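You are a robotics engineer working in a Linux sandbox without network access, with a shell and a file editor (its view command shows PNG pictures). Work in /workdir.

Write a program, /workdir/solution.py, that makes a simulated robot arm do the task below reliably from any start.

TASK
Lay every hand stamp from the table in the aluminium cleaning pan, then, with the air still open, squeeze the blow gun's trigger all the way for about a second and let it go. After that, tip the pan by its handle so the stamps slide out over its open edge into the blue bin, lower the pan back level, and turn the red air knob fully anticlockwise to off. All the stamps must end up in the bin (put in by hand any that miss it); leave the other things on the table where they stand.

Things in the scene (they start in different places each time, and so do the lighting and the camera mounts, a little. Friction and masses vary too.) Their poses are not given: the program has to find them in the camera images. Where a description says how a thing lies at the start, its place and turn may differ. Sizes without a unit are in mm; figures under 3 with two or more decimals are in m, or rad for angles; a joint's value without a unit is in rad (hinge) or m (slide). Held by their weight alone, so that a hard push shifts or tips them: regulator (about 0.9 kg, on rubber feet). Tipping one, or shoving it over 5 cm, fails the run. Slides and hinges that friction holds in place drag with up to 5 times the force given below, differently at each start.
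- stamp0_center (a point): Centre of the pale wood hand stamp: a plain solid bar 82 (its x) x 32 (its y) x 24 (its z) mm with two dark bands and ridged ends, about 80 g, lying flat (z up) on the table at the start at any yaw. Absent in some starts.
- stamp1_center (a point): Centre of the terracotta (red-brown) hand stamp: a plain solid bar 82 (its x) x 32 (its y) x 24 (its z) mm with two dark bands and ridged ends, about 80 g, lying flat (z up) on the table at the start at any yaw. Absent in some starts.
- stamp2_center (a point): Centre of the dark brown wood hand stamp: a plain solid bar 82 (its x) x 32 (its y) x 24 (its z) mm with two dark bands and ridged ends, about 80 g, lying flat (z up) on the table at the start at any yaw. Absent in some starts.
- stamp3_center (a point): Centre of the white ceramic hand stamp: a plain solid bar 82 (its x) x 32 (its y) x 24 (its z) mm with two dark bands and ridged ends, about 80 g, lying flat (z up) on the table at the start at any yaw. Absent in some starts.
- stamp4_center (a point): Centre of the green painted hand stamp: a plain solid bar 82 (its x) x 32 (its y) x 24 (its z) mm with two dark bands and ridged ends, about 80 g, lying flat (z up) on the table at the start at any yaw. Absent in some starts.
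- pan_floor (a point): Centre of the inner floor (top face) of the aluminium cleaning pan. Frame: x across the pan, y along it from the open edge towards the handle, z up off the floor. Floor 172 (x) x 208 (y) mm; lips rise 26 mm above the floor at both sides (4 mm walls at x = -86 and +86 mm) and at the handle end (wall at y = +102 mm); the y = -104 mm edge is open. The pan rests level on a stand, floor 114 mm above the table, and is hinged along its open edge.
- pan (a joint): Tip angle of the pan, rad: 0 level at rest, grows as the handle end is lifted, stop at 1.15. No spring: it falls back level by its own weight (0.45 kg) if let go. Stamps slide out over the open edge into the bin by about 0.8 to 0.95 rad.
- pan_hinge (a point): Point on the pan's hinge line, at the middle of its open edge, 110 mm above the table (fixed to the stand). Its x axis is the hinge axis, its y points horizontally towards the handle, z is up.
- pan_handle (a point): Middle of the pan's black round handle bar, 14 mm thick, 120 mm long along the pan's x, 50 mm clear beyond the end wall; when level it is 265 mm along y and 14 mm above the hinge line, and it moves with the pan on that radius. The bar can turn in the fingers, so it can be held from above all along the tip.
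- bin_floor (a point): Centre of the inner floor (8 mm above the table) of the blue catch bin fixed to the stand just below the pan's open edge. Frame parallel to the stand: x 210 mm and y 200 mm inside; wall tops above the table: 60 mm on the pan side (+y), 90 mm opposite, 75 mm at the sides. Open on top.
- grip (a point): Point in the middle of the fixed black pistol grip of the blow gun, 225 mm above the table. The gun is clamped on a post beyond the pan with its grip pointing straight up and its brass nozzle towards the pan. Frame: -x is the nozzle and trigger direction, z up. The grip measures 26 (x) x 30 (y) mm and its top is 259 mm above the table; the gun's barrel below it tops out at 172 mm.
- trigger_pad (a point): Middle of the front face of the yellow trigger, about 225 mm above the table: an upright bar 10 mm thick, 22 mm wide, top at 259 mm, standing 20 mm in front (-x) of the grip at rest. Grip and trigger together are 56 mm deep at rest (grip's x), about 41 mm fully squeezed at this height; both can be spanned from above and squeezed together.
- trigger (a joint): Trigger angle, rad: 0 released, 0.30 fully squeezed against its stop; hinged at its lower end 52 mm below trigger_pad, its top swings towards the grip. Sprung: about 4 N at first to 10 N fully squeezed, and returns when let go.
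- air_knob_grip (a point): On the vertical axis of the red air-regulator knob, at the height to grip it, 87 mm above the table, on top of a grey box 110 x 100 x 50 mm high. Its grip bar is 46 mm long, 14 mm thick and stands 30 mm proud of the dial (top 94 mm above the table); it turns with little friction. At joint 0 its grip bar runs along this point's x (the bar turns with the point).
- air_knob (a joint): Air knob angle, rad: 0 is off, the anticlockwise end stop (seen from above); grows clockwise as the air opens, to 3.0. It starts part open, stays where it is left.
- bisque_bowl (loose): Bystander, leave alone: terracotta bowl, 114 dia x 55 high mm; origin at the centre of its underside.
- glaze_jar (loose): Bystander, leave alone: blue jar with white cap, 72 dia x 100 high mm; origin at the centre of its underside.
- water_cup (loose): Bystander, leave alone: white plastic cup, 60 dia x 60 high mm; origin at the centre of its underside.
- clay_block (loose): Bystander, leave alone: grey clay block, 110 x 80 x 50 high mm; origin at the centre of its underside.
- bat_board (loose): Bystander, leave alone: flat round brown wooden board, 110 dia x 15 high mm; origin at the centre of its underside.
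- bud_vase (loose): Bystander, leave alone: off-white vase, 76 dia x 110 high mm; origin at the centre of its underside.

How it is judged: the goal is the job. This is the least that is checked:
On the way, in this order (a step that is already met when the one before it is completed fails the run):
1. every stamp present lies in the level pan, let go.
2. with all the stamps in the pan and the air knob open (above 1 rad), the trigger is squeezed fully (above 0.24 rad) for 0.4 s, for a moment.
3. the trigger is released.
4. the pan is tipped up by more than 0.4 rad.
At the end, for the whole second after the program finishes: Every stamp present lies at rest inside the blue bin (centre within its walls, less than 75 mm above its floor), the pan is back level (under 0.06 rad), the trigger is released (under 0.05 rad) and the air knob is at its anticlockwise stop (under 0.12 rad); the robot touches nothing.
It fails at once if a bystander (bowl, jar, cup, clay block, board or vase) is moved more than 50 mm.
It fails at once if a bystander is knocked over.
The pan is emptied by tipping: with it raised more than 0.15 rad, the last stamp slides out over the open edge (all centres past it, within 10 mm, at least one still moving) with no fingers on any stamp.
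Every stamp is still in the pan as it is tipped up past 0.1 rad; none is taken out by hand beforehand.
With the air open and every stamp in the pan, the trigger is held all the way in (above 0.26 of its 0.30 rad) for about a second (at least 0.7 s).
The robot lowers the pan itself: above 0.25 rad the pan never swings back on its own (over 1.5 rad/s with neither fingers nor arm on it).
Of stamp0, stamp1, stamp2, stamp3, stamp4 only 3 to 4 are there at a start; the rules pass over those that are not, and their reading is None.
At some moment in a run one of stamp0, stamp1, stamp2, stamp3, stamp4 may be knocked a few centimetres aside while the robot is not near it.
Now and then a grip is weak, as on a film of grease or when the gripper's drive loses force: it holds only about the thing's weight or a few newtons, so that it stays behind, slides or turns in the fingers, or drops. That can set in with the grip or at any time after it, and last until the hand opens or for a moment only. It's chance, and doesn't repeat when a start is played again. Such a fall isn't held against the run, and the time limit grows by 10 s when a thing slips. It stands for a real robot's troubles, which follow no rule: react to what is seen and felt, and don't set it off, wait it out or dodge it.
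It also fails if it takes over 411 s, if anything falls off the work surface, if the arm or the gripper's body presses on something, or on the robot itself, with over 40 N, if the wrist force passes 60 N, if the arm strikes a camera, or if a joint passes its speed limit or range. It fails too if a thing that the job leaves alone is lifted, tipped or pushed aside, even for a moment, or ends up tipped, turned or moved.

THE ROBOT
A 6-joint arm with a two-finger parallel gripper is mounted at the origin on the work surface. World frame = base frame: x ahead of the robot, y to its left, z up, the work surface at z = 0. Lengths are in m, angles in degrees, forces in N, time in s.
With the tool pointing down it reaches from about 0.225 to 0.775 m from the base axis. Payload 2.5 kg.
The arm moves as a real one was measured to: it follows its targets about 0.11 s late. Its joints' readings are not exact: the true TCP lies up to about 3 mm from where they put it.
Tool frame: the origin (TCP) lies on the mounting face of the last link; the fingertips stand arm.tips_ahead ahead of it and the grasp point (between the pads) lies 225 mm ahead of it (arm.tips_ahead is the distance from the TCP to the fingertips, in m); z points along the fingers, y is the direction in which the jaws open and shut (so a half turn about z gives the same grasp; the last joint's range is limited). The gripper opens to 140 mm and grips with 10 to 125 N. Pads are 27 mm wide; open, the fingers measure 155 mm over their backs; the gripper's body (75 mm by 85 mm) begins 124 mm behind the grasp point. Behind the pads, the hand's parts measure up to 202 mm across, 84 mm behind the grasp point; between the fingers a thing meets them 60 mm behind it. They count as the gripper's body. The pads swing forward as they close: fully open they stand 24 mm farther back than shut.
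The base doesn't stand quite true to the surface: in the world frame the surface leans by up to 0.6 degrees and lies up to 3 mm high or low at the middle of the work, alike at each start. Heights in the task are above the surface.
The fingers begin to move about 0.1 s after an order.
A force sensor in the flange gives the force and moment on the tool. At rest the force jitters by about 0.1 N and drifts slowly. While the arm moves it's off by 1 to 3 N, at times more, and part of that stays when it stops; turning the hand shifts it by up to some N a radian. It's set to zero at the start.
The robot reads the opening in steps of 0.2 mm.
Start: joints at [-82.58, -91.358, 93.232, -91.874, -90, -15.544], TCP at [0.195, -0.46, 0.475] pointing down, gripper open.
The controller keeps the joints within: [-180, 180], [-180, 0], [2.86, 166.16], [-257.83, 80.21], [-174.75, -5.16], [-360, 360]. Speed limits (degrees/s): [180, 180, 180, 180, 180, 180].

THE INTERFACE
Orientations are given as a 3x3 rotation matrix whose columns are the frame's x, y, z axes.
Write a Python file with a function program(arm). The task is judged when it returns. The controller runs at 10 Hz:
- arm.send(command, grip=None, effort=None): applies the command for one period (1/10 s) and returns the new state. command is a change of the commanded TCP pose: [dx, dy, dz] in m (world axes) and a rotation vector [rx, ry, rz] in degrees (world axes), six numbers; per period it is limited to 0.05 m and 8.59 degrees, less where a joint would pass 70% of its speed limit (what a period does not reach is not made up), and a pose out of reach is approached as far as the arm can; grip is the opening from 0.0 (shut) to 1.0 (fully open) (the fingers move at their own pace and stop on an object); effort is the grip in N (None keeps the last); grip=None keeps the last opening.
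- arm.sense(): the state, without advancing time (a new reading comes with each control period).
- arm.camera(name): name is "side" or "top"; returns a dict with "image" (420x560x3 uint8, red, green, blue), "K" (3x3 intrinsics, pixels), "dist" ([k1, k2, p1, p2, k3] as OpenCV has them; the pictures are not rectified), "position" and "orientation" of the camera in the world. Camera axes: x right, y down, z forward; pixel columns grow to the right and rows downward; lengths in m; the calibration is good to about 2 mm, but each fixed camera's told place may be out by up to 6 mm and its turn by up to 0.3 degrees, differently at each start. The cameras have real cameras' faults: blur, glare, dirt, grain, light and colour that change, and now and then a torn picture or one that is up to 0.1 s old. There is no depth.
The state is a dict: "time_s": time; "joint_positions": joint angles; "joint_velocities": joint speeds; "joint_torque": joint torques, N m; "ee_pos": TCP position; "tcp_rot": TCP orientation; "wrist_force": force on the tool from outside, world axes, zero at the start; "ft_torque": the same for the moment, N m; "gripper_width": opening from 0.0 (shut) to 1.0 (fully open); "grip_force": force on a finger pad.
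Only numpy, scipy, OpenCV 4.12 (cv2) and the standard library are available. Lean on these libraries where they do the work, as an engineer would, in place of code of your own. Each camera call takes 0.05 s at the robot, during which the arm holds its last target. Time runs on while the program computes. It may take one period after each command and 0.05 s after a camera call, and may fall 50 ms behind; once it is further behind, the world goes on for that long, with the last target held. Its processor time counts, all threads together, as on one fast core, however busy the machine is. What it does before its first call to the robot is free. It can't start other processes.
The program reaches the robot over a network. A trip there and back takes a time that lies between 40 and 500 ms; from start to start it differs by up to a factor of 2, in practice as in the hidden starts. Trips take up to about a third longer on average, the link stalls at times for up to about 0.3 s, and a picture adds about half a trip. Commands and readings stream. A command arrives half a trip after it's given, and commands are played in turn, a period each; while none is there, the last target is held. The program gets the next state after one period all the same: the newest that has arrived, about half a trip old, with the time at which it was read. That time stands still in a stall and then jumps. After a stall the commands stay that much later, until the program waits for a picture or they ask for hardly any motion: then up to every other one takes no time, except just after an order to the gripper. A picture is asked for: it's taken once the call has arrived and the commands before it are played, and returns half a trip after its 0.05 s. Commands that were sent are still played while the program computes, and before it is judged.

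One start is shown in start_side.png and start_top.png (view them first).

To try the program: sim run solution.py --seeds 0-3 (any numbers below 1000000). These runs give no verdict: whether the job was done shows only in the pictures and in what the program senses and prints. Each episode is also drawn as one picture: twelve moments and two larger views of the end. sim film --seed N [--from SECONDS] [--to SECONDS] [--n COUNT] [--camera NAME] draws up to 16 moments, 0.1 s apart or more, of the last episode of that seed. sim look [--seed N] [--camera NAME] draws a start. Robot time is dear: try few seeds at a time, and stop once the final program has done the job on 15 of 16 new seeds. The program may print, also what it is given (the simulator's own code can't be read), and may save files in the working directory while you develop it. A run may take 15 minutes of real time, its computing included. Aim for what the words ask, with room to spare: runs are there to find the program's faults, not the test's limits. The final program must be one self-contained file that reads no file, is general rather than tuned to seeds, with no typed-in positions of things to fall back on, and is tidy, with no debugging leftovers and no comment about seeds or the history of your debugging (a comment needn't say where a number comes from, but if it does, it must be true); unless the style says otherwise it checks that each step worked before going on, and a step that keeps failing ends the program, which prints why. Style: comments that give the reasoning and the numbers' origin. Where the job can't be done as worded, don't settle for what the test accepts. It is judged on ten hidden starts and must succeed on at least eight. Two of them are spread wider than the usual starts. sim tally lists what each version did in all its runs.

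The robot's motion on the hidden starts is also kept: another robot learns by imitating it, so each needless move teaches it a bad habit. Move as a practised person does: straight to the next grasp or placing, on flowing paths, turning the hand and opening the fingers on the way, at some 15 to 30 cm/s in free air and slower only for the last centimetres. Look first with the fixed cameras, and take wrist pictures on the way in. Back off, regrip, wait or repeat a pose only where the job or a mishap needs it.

```bash
cd /workdir; ls -la; sim --help; nproc; python3 -V
```

View /workdir/start_side.png

View /workdir/start_top.png

```text
total 692
drwxr-xr-x  3 agent agent   4096 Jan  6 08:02 .
drwxr-xr-x 23 root  root    4096 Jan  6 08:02 ..
drwxr-xr-x  2 agent agent   4096 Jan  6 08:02 pics
-rw-r--r--  1 agent agent 442953 Jan  1  1970 start_side.png
-rw-r--r--  1 agent agent 248844 Jan  1  1970 start_top.png
usage: sim [-h] {run,look,film,tally} ...

positional arguments:
  {run,look,film,tally}

options:
  -h, --help            show this help message and exit
4
Python 3.13.15
```

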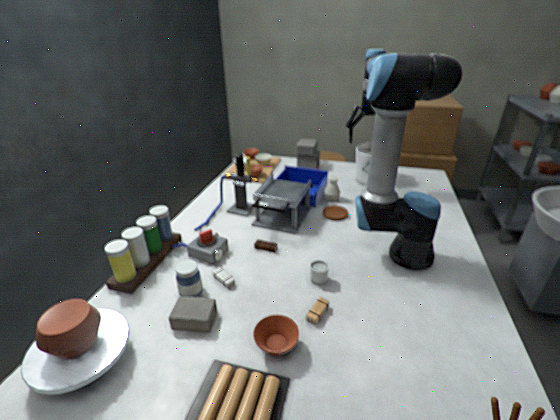

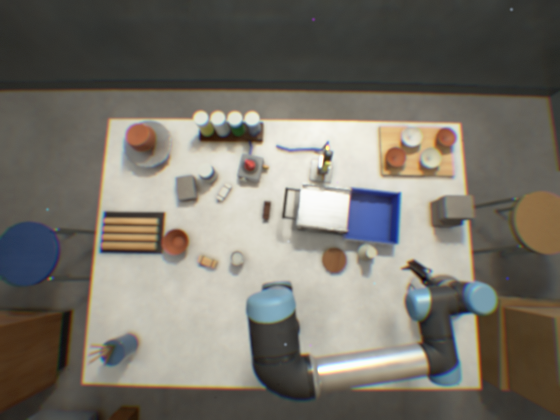

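```bash
cd /workdir; for c in run look film tally; do sim $c --help; done; ls pics; python3 -c "import scipy, numpy, cv2; print(scipy.__version__, numpy.__version__, cv2.__version__)"; pip list 2>/dev/null
```

```bash
cd /workdir; python3 -c "
import cv2
t=cv2.imread('start_top.png');s=cv2.imread('start_side.png')
cv2.imwrite('/tmp/t.png',cv2.resize(t[100:300,150:430],None,fx=5,fy=5,interpolation=cv2.INTER_CUBIC))
cv2.imwrite('/tmp/s.png',cv2.resize(s[130:370,130:380],None,fx=5,fy=5,interpolation=cv2.INTER_CUBIC))"
```

View /tmp/t.png

View /tmp/s.png

```text
usage: sim run [-h] [--seeds SEEDS] [--film] program

positional arguments:
  program

options:
  -h, --help     show this help message and exit
  --seeds SEEDS
  --film
usage: sim look [-h] [--seed SEED] [--camera CAMERA]

options:
  -h, --help       show this help message and exit
  --seed SEED
  --camera CAMERA
usage: sim film [-h] [--seed SEED] [--from START] [--to STOP] [--n N]
                [--camera CAMERA]

options:
  -h, --help       show this help message and exit
  --seed SEED
  --from START
  --to STOP
  --n N
  --camera CAMERA
usage: sim tally [-h] [program]

positional arguments:
  program

options:
  -h, --help  show this help message and exit
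1.16.1 2.3.5 4.12.0
```

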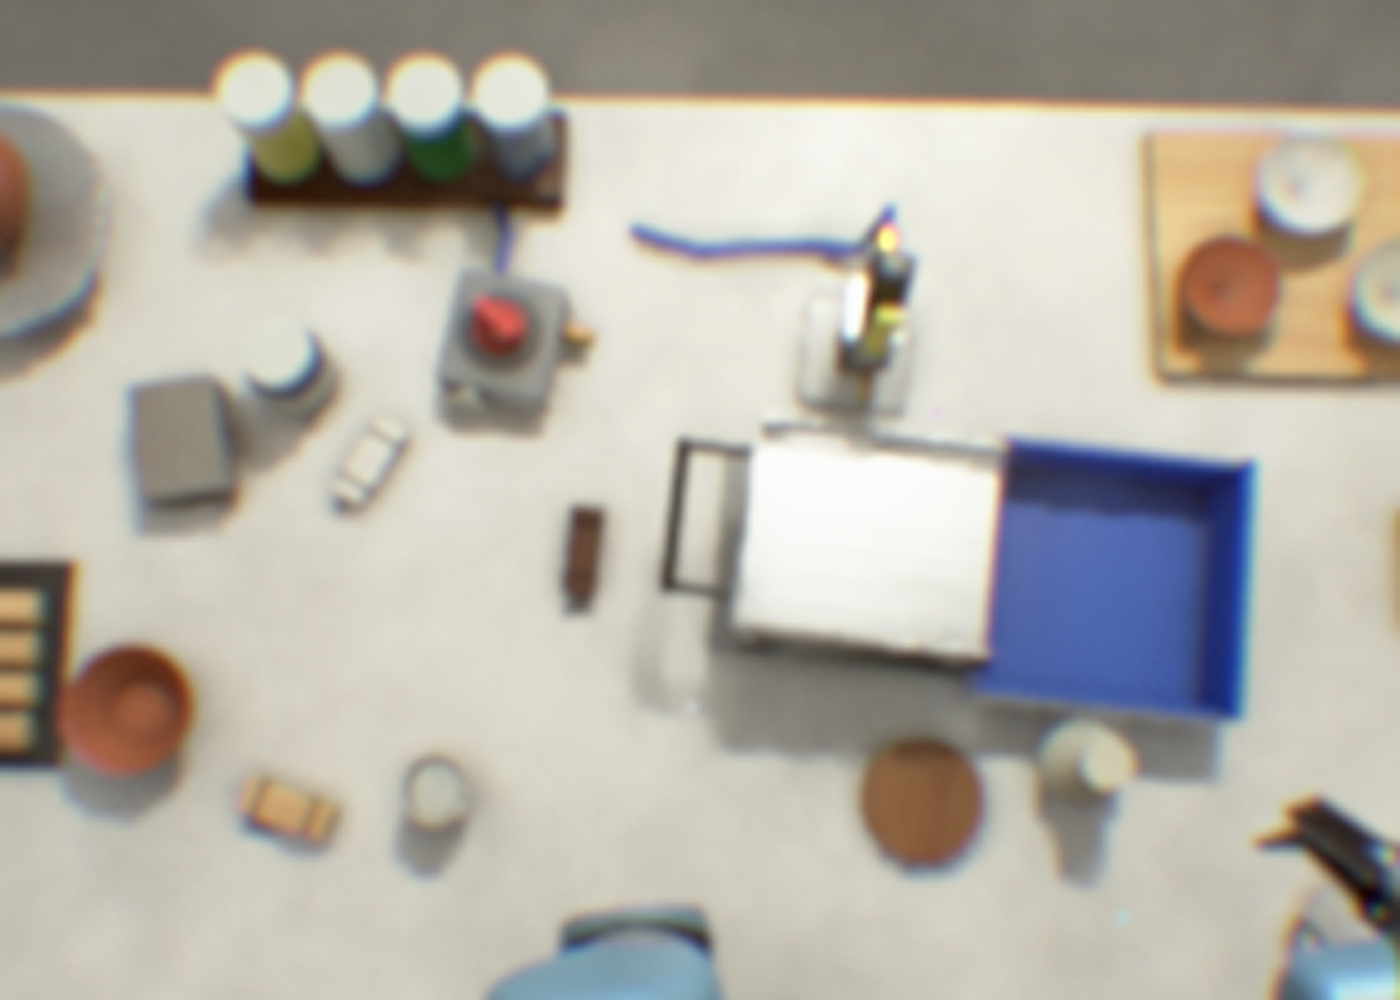

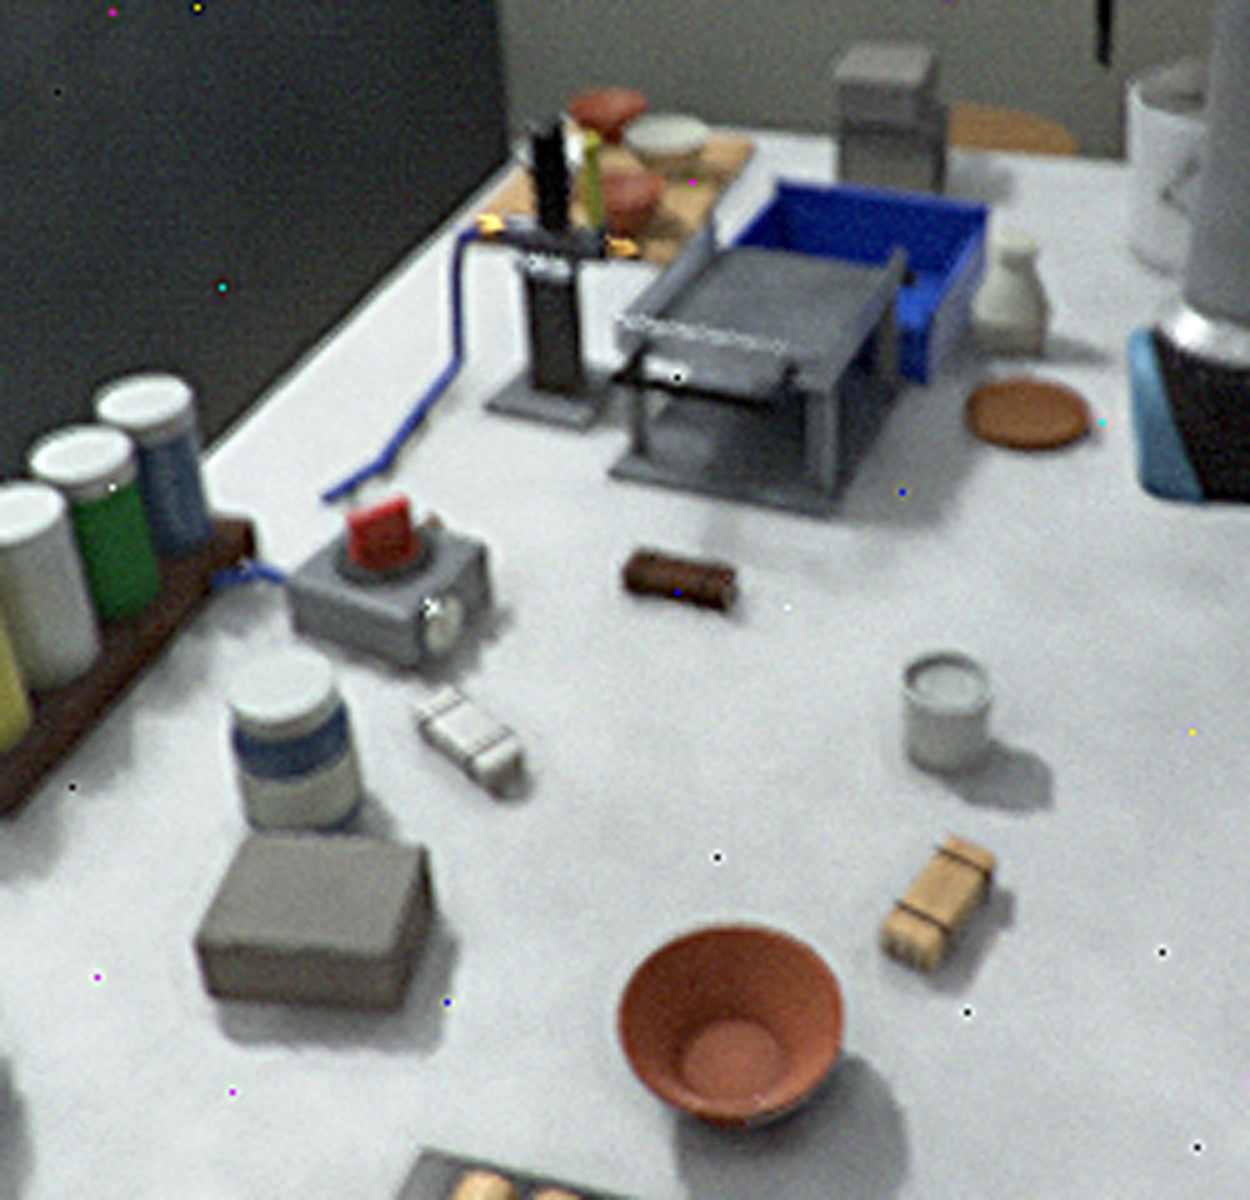

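```bash
cd /workdir; mkdir -p data dev; cat > dev/capture.py <<'E'
import numpy as np, pickle, time, os
def program(arm):
    s=arm.sense(); print(s, arm.tips_ahead, [a for a in dir(arm) if not a.startswith('_')])
    out={'side':[], 'top':[], 's':s}
    for i in range(4):
        for n in ('top','side'):
            out[n].append(arm.camera(n))
    print(arm.sense()['time_s'])
    for n in ('top','side'):
        print({k:v for k,v in out[n][0].items() if k!='image'})
    pickle.dump(out,open('/workdir/data/cap_%d.pkl'%int(time.time()*1000),'wb'))
E
time sim run dev/capture.py --seeds 0-1; ls data pics
```

```text
seed 0: ran (5.46 s)
  peaks (forces smoothed over 0.04 s; joint_speed as a share of its limit): {'wrist_N': 0.03, 'joint_speed': 0.0}
  printed:
    {'time_s': 0.0, 'joint_positions': array([-82.58086538, -91.35812043,  93.23169242, -91.87378245,
           -90.00021046, -15.54480335]), 'joint_velocities': array([ 0.02625571, -0.01387835, -0.02409627, -0.05561699, -0.05305673,
           -0.00062601]), 'joint_torque': array([-1.93240279e-01, -2.25037168e+01, -2.37176688e+01, -2.67584130e+00,
           -2.03830883e-02,  9.44044466e-03]), 'ee_pos': array([ 0.19508045, -0.46038185,  0.47509886]), 'tcp_rot': array([[ 3.90151684e-01, -9.20750598e-01, -3.16814427e-06],
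           [-9.20750598e-01, -3.90151684e-01, -4.11676249e-06],
           [ 2.55445470e-06,  4.52323254e-06, -1.00000000e+00]]), 'wrist_force': array([0., 0., 0.]), 'ft_torque': array([-8.71299920e-05, -1.22594682e-03,  7.41587983e-04]), 'grip_force': 0.0, 'gripper_width': 1.0002142857142857} 0.2439 ['IKError', 'camera', 'send', 'sense', 'tips_ahead']
    4.0
    {'K': array([[292.25,   0.  , 282.75],
           [  0.  , 292.25, 216.  ],
           [  0.  ,   0.  ,   1.  ]]), 'dist': array([-0.0299,  0.    ,  0.    ,  0.    ,  0.    ]), 'position': array([0.26203635, 0.00563027, 1.27630405]), 'orientation': array([[-7.31035982e-03, -9.85387635e-01,  1.70169822e-01],
           [-9.99971934e-01,  7.48285008e-03,  3.72294524e-04],
           [-1.64020969e-03, -1.70162324e-01, -9.85414681e-01]])}
    {'K': array([[320.55625,   0.     , 281.67   ],
           [  0.     , 320.6525 , 203.83875],
           [  0.     ,   0.     ,   1.     ]]), 'dist': array([-0.0326 ,  0.03686, -0.00016, -0.00024, -0.01284]), 'position': array([0.20131169, 0.97451485, 0.71011801]), 'orientation': array([[-0.9651758 , -0.13587447,  0.2235482 ],
           [-0.26144258,  0.47116127, -0.84241014],
           [ 0.00913478, -0.8715189 , -0.49027683]])}
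seed 1: ran (4.16 s)
  peaks (forces smoothed over 0.04 s; joint_speed as a share of its limit): {'wrist_N': 0.03, 'joint_speed': 0.0}
  printed:
    {'time_s': 0.0, 'joint_positions': array([-82.58017783, -91.35812043,  93.23169242, -91.87378245,
           -90.00021046, -15.5441158 ]), 'joint_velocities': array([-0.0031544 ,  0.00685372, -0.0178236 , -0.03968666,  0.02878241,
            0.03648279]), 'joint_torque': array([-1.88145722e-01, -2.25345236e+01, -2.37060413e+01, -2.67235240e+00,
            5.57764266e-03,  2.19207171e-02]), 'ee_pos': array([ 0.19508597, -0.46037951,  0.47509886]), 'tcp_rot': array([[ 3.90151684e-01, -9.20750598e-01, -3.16809486e-06],
           [-9.20750598e-01, -3.90151684e-01, -4.11680050e-06],
           [ 2.55450898e-06,  4.52320189e-06, -1.00000000e+00]]), 'wrist_force': array([0., 0., 0.]), 'ft_torque': array([0.01420942, 0.0094724 , 0.00535427]), 'grip_force': 0.0, 'gripper_width': 1.0002142857142857} 0.2439 ['IKError', 'camera', 'send', 'sense', 'tips_ahead']
    2.75
    {'K': array([[292.25,   0.  , 282.75],
           [  0.  , 292.25, 216.  ],
           [  0.  ,   0.  ,   1.  ]]), 'dist': array([-0.0299,  0.    ,  0.    ,  0.    ,  0.    ]), 'position': array([0.24348449, 0.01581099, 1.29791643]), 'orientation': array([[-0.02020174, -0.98387979,  0.17768637],
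           [-0.99977429,  0.02104885,  0.00288353],
           [-0.00657714, -0.17758801, -0.98408294]])}
    {'K': array([[320.55625,   0.     , 281.67   ],
           [  0.     , 320.6525 , 203.83875],
           [  0.     ,   0.     ,   1.     ]]), 'dist': array([-0.0326 ,  0.03686, -0.00016, -0.00024, -0.01284]), 'position': array([0.20040759, 0.98913025, 0.72565514]), 'orientation': array([[-0.97097064, -0.09532499,  0.21938358],
           [-0.23765025,  0.48863391, -0.83949941],
           [-0.02717299, -0.86726584, -0.49710319]])}
2 run
data:
cap_1799222606681.pkl
cap_1799222607076.pkl

pics:

real	0m9.849s
user	0m0.033s
sys	0m0.023s
```

```bash
cd /workdir; rm data/*; sed -i '/print/d' dev/capture.py; sed -i 's/^    out=/    s=arm.sense()\n    out=/; /for n in (.top.,.side.):$/{x;s/^/x/;/xx/{x;d};x}; s/range(4)/range(3)/' dev/capture.py; cat dev/capture.py; for s in $(seq 0 23); do sim run dev/capture.py --seeds $s >/dev/null; mv data/cap_* data/s$s.pkl; done; ls data pics .
cat > dev/mont.py <<'E'
import pickle,cv2,numpy as np,sys
for name,crop in (('top',(slice(90,400),slice(70,500))),('side',(slice(110,420),slice(50,480)))):
  for b in range(2):
    ims=[]
    for s in range(b*12,b*12+12):
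        d=pickle.load(open(f'data/s{s}.pkl','rb'))
        im=d[name][0]['image'][...,::-1][crop].copy(); cv2.putText(im,str(s),(5,20),0,.7,(0,0,255),2); ims.append(im)
    cv2.imwrite(f'/tmp/m_{name}{b}.png',np.vstack([np.hstack(ims[i*4:i*4+4]) for i in range(3)]))
E
python3 dev/mont.py
```

View /tmp/m_top0.png

View /tmp/m_top1.png

View /tmp/m_side0.png

```text
import numpy as np, pickle, time, os
def program(arm):
    s=arm.sense()
    out={'side':[], 'top':[], 's':s}
    for i in range(3):
        for n in ('top','side'):
            out[n].append(arm.camera(n))
    pickle.dump(out,open('/workdir/data/cap_%d.pkl'%int(time.time()*1000),'wb'))
.:
data
dev
pics
start_side.png
start_top.png

data:
s0.pkl
s1.pkl
s10.pkl
s11.pkl
s12.pkl
s13.pkl
s14.pkl
s15.pkl
s16.pkl
s17.pkl
s18.pkl
s19.pkl
s2.pkl
s20.pkl
s21.pkl
s22.pkl
s23.pkl
s3.pkl
s4.pkl
s5.pkl
s6.pkl
s7.pkl
s8.pkl
s9.pkl

pics:
```

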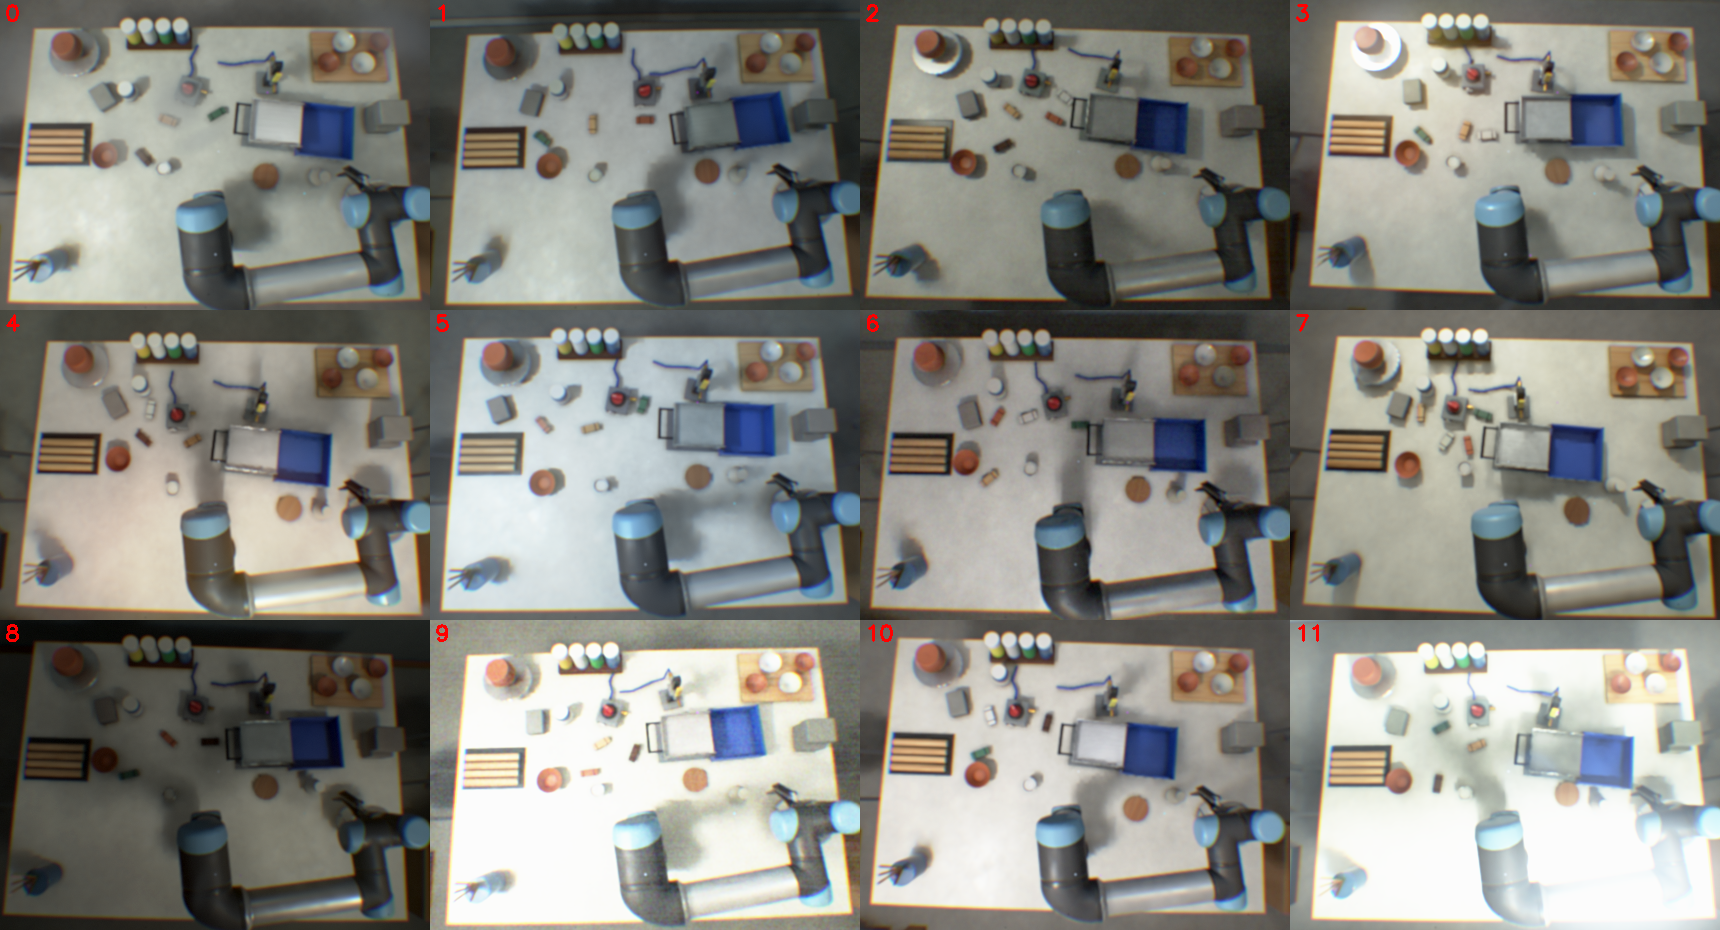

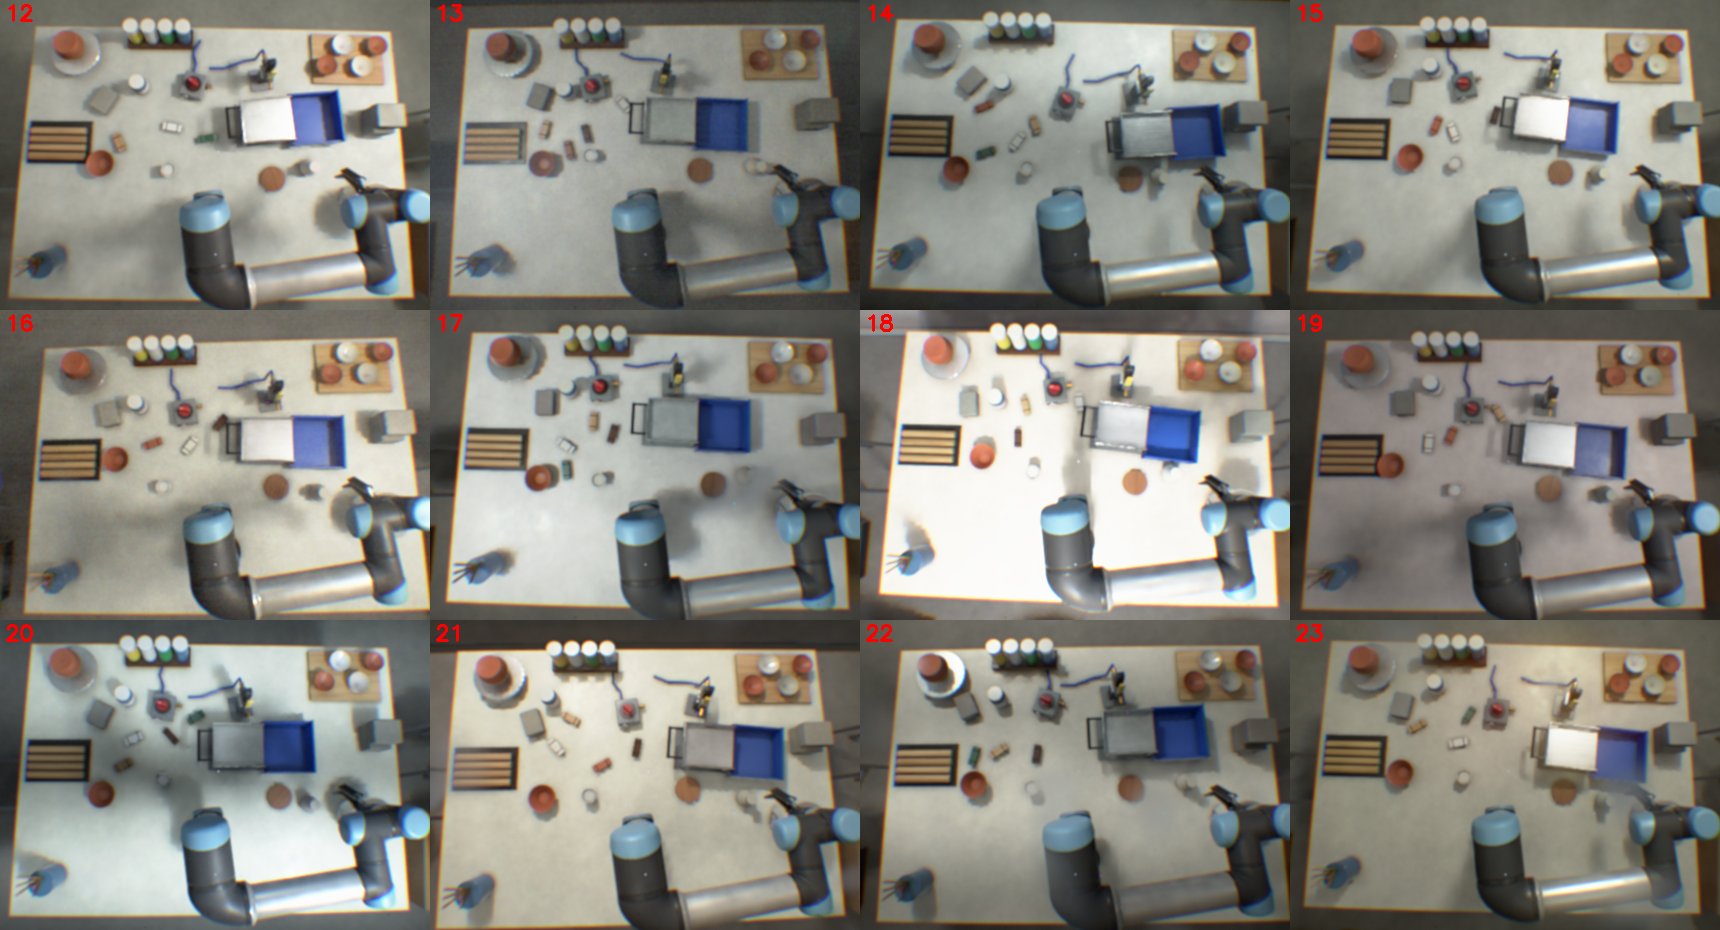

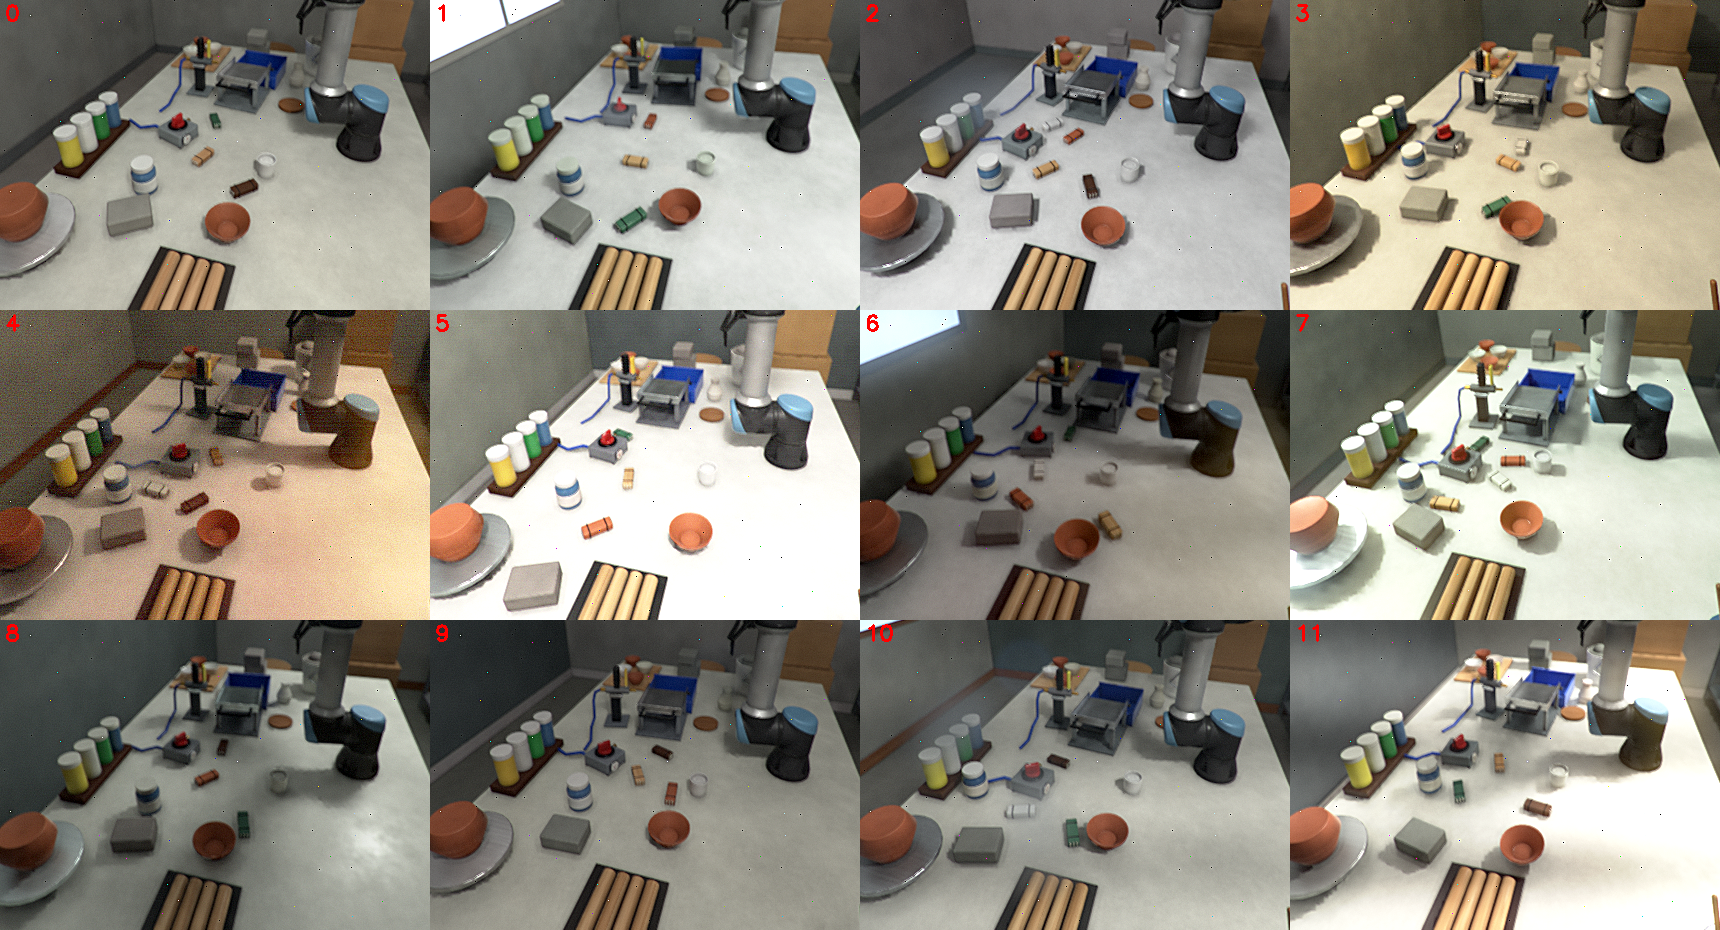

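```bash
cd /workdir; sim look --seed 6; sim look --seed 6 --camera foo;  sim look --seed 6 --camera top; ls -la pics; python3 -c "
import cv2,glob
for f in glob.glob('pics/*'): print(f,cv2.imread(f).shape)"
cat > dev/common.py <<'E'
import pickle,cv2,numpy as np,sys
def load(s): return pickle.load(open(f'/workdir/data/s{s}.pkl','rb'))
def proj(c,P):
    P=np.asarray(P,float); q=(P-c['position'])@c['orientation']
    x=q[...,0]/q[...,2]; y=q[...,1]/q[...,2]; k1,k2,p1,p2,k3=c['dist']; r=x*x+y*y
    f=1+r*(k1+r*(k2+r*k3)); xd=x*f+2*p1*x*y+p2*(r+2*x*x); yd=y*f+p1*(r+2*y*y)+2*p2*x*y
    K=c['K']; return np.stack([K[0,0]*xd+K[0,2],K[1,1]*yd+K[1,2]],-1)
def avg(d,n): 
    c=dict(d[n][0]); c['image']=np.mean([f['image'] for f in d[n]],0).astype(np.float32); return c
def plane(c,z,x0,x1,y0,y1,r):
    X,Y=np.meshgrid(np.arange(x1,x0,-r),np.arange(y1,y0,-r),indexing='ij')
    uv=proj(c,np.stack([X,Y,X*0+z],-1)).astype(np.float32)
    return cv2.remap(c['image'],uv[...,0],uv[...,1],cv2.INTER_CUBIC)
def save(f,im): cv2.imwrite(f,np.clip(im,0,255).astype(np.uint8)[...,::-1])
E
cat > dev/v1.py <<'E'
from common import *
rows=[]
for s in (2,3,6):
    d=load(s)
    rows.append(np.hstack([plane(avg(d,n),.024,.2,.8,-.35,.55,.001) for n in('top','side')]))
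save('/tmp/a.png',np.vstack(rows))
E
cd dev; python3 v1.py
```

View /tmp/a.png

```text
picture: /workdir/pics/look_1.png
picture: /workdir/pics/look_3.png
total 668
drwxr-xr-x 2 agent agent   4096 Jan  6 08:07 .
drwxr-xr-x 5 agent agent   4096 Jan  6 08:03 ..
-rw-r--r-- 1 agent agent 392323 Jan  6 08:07 look_1.png
-rw-r--r-- 1 agent agent 281081 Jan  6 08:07 look_3.png
pics/look_3.png (420, 560, 3)
pics/look_1.png (420, 560, 3)
refused: cameras: side, top
```

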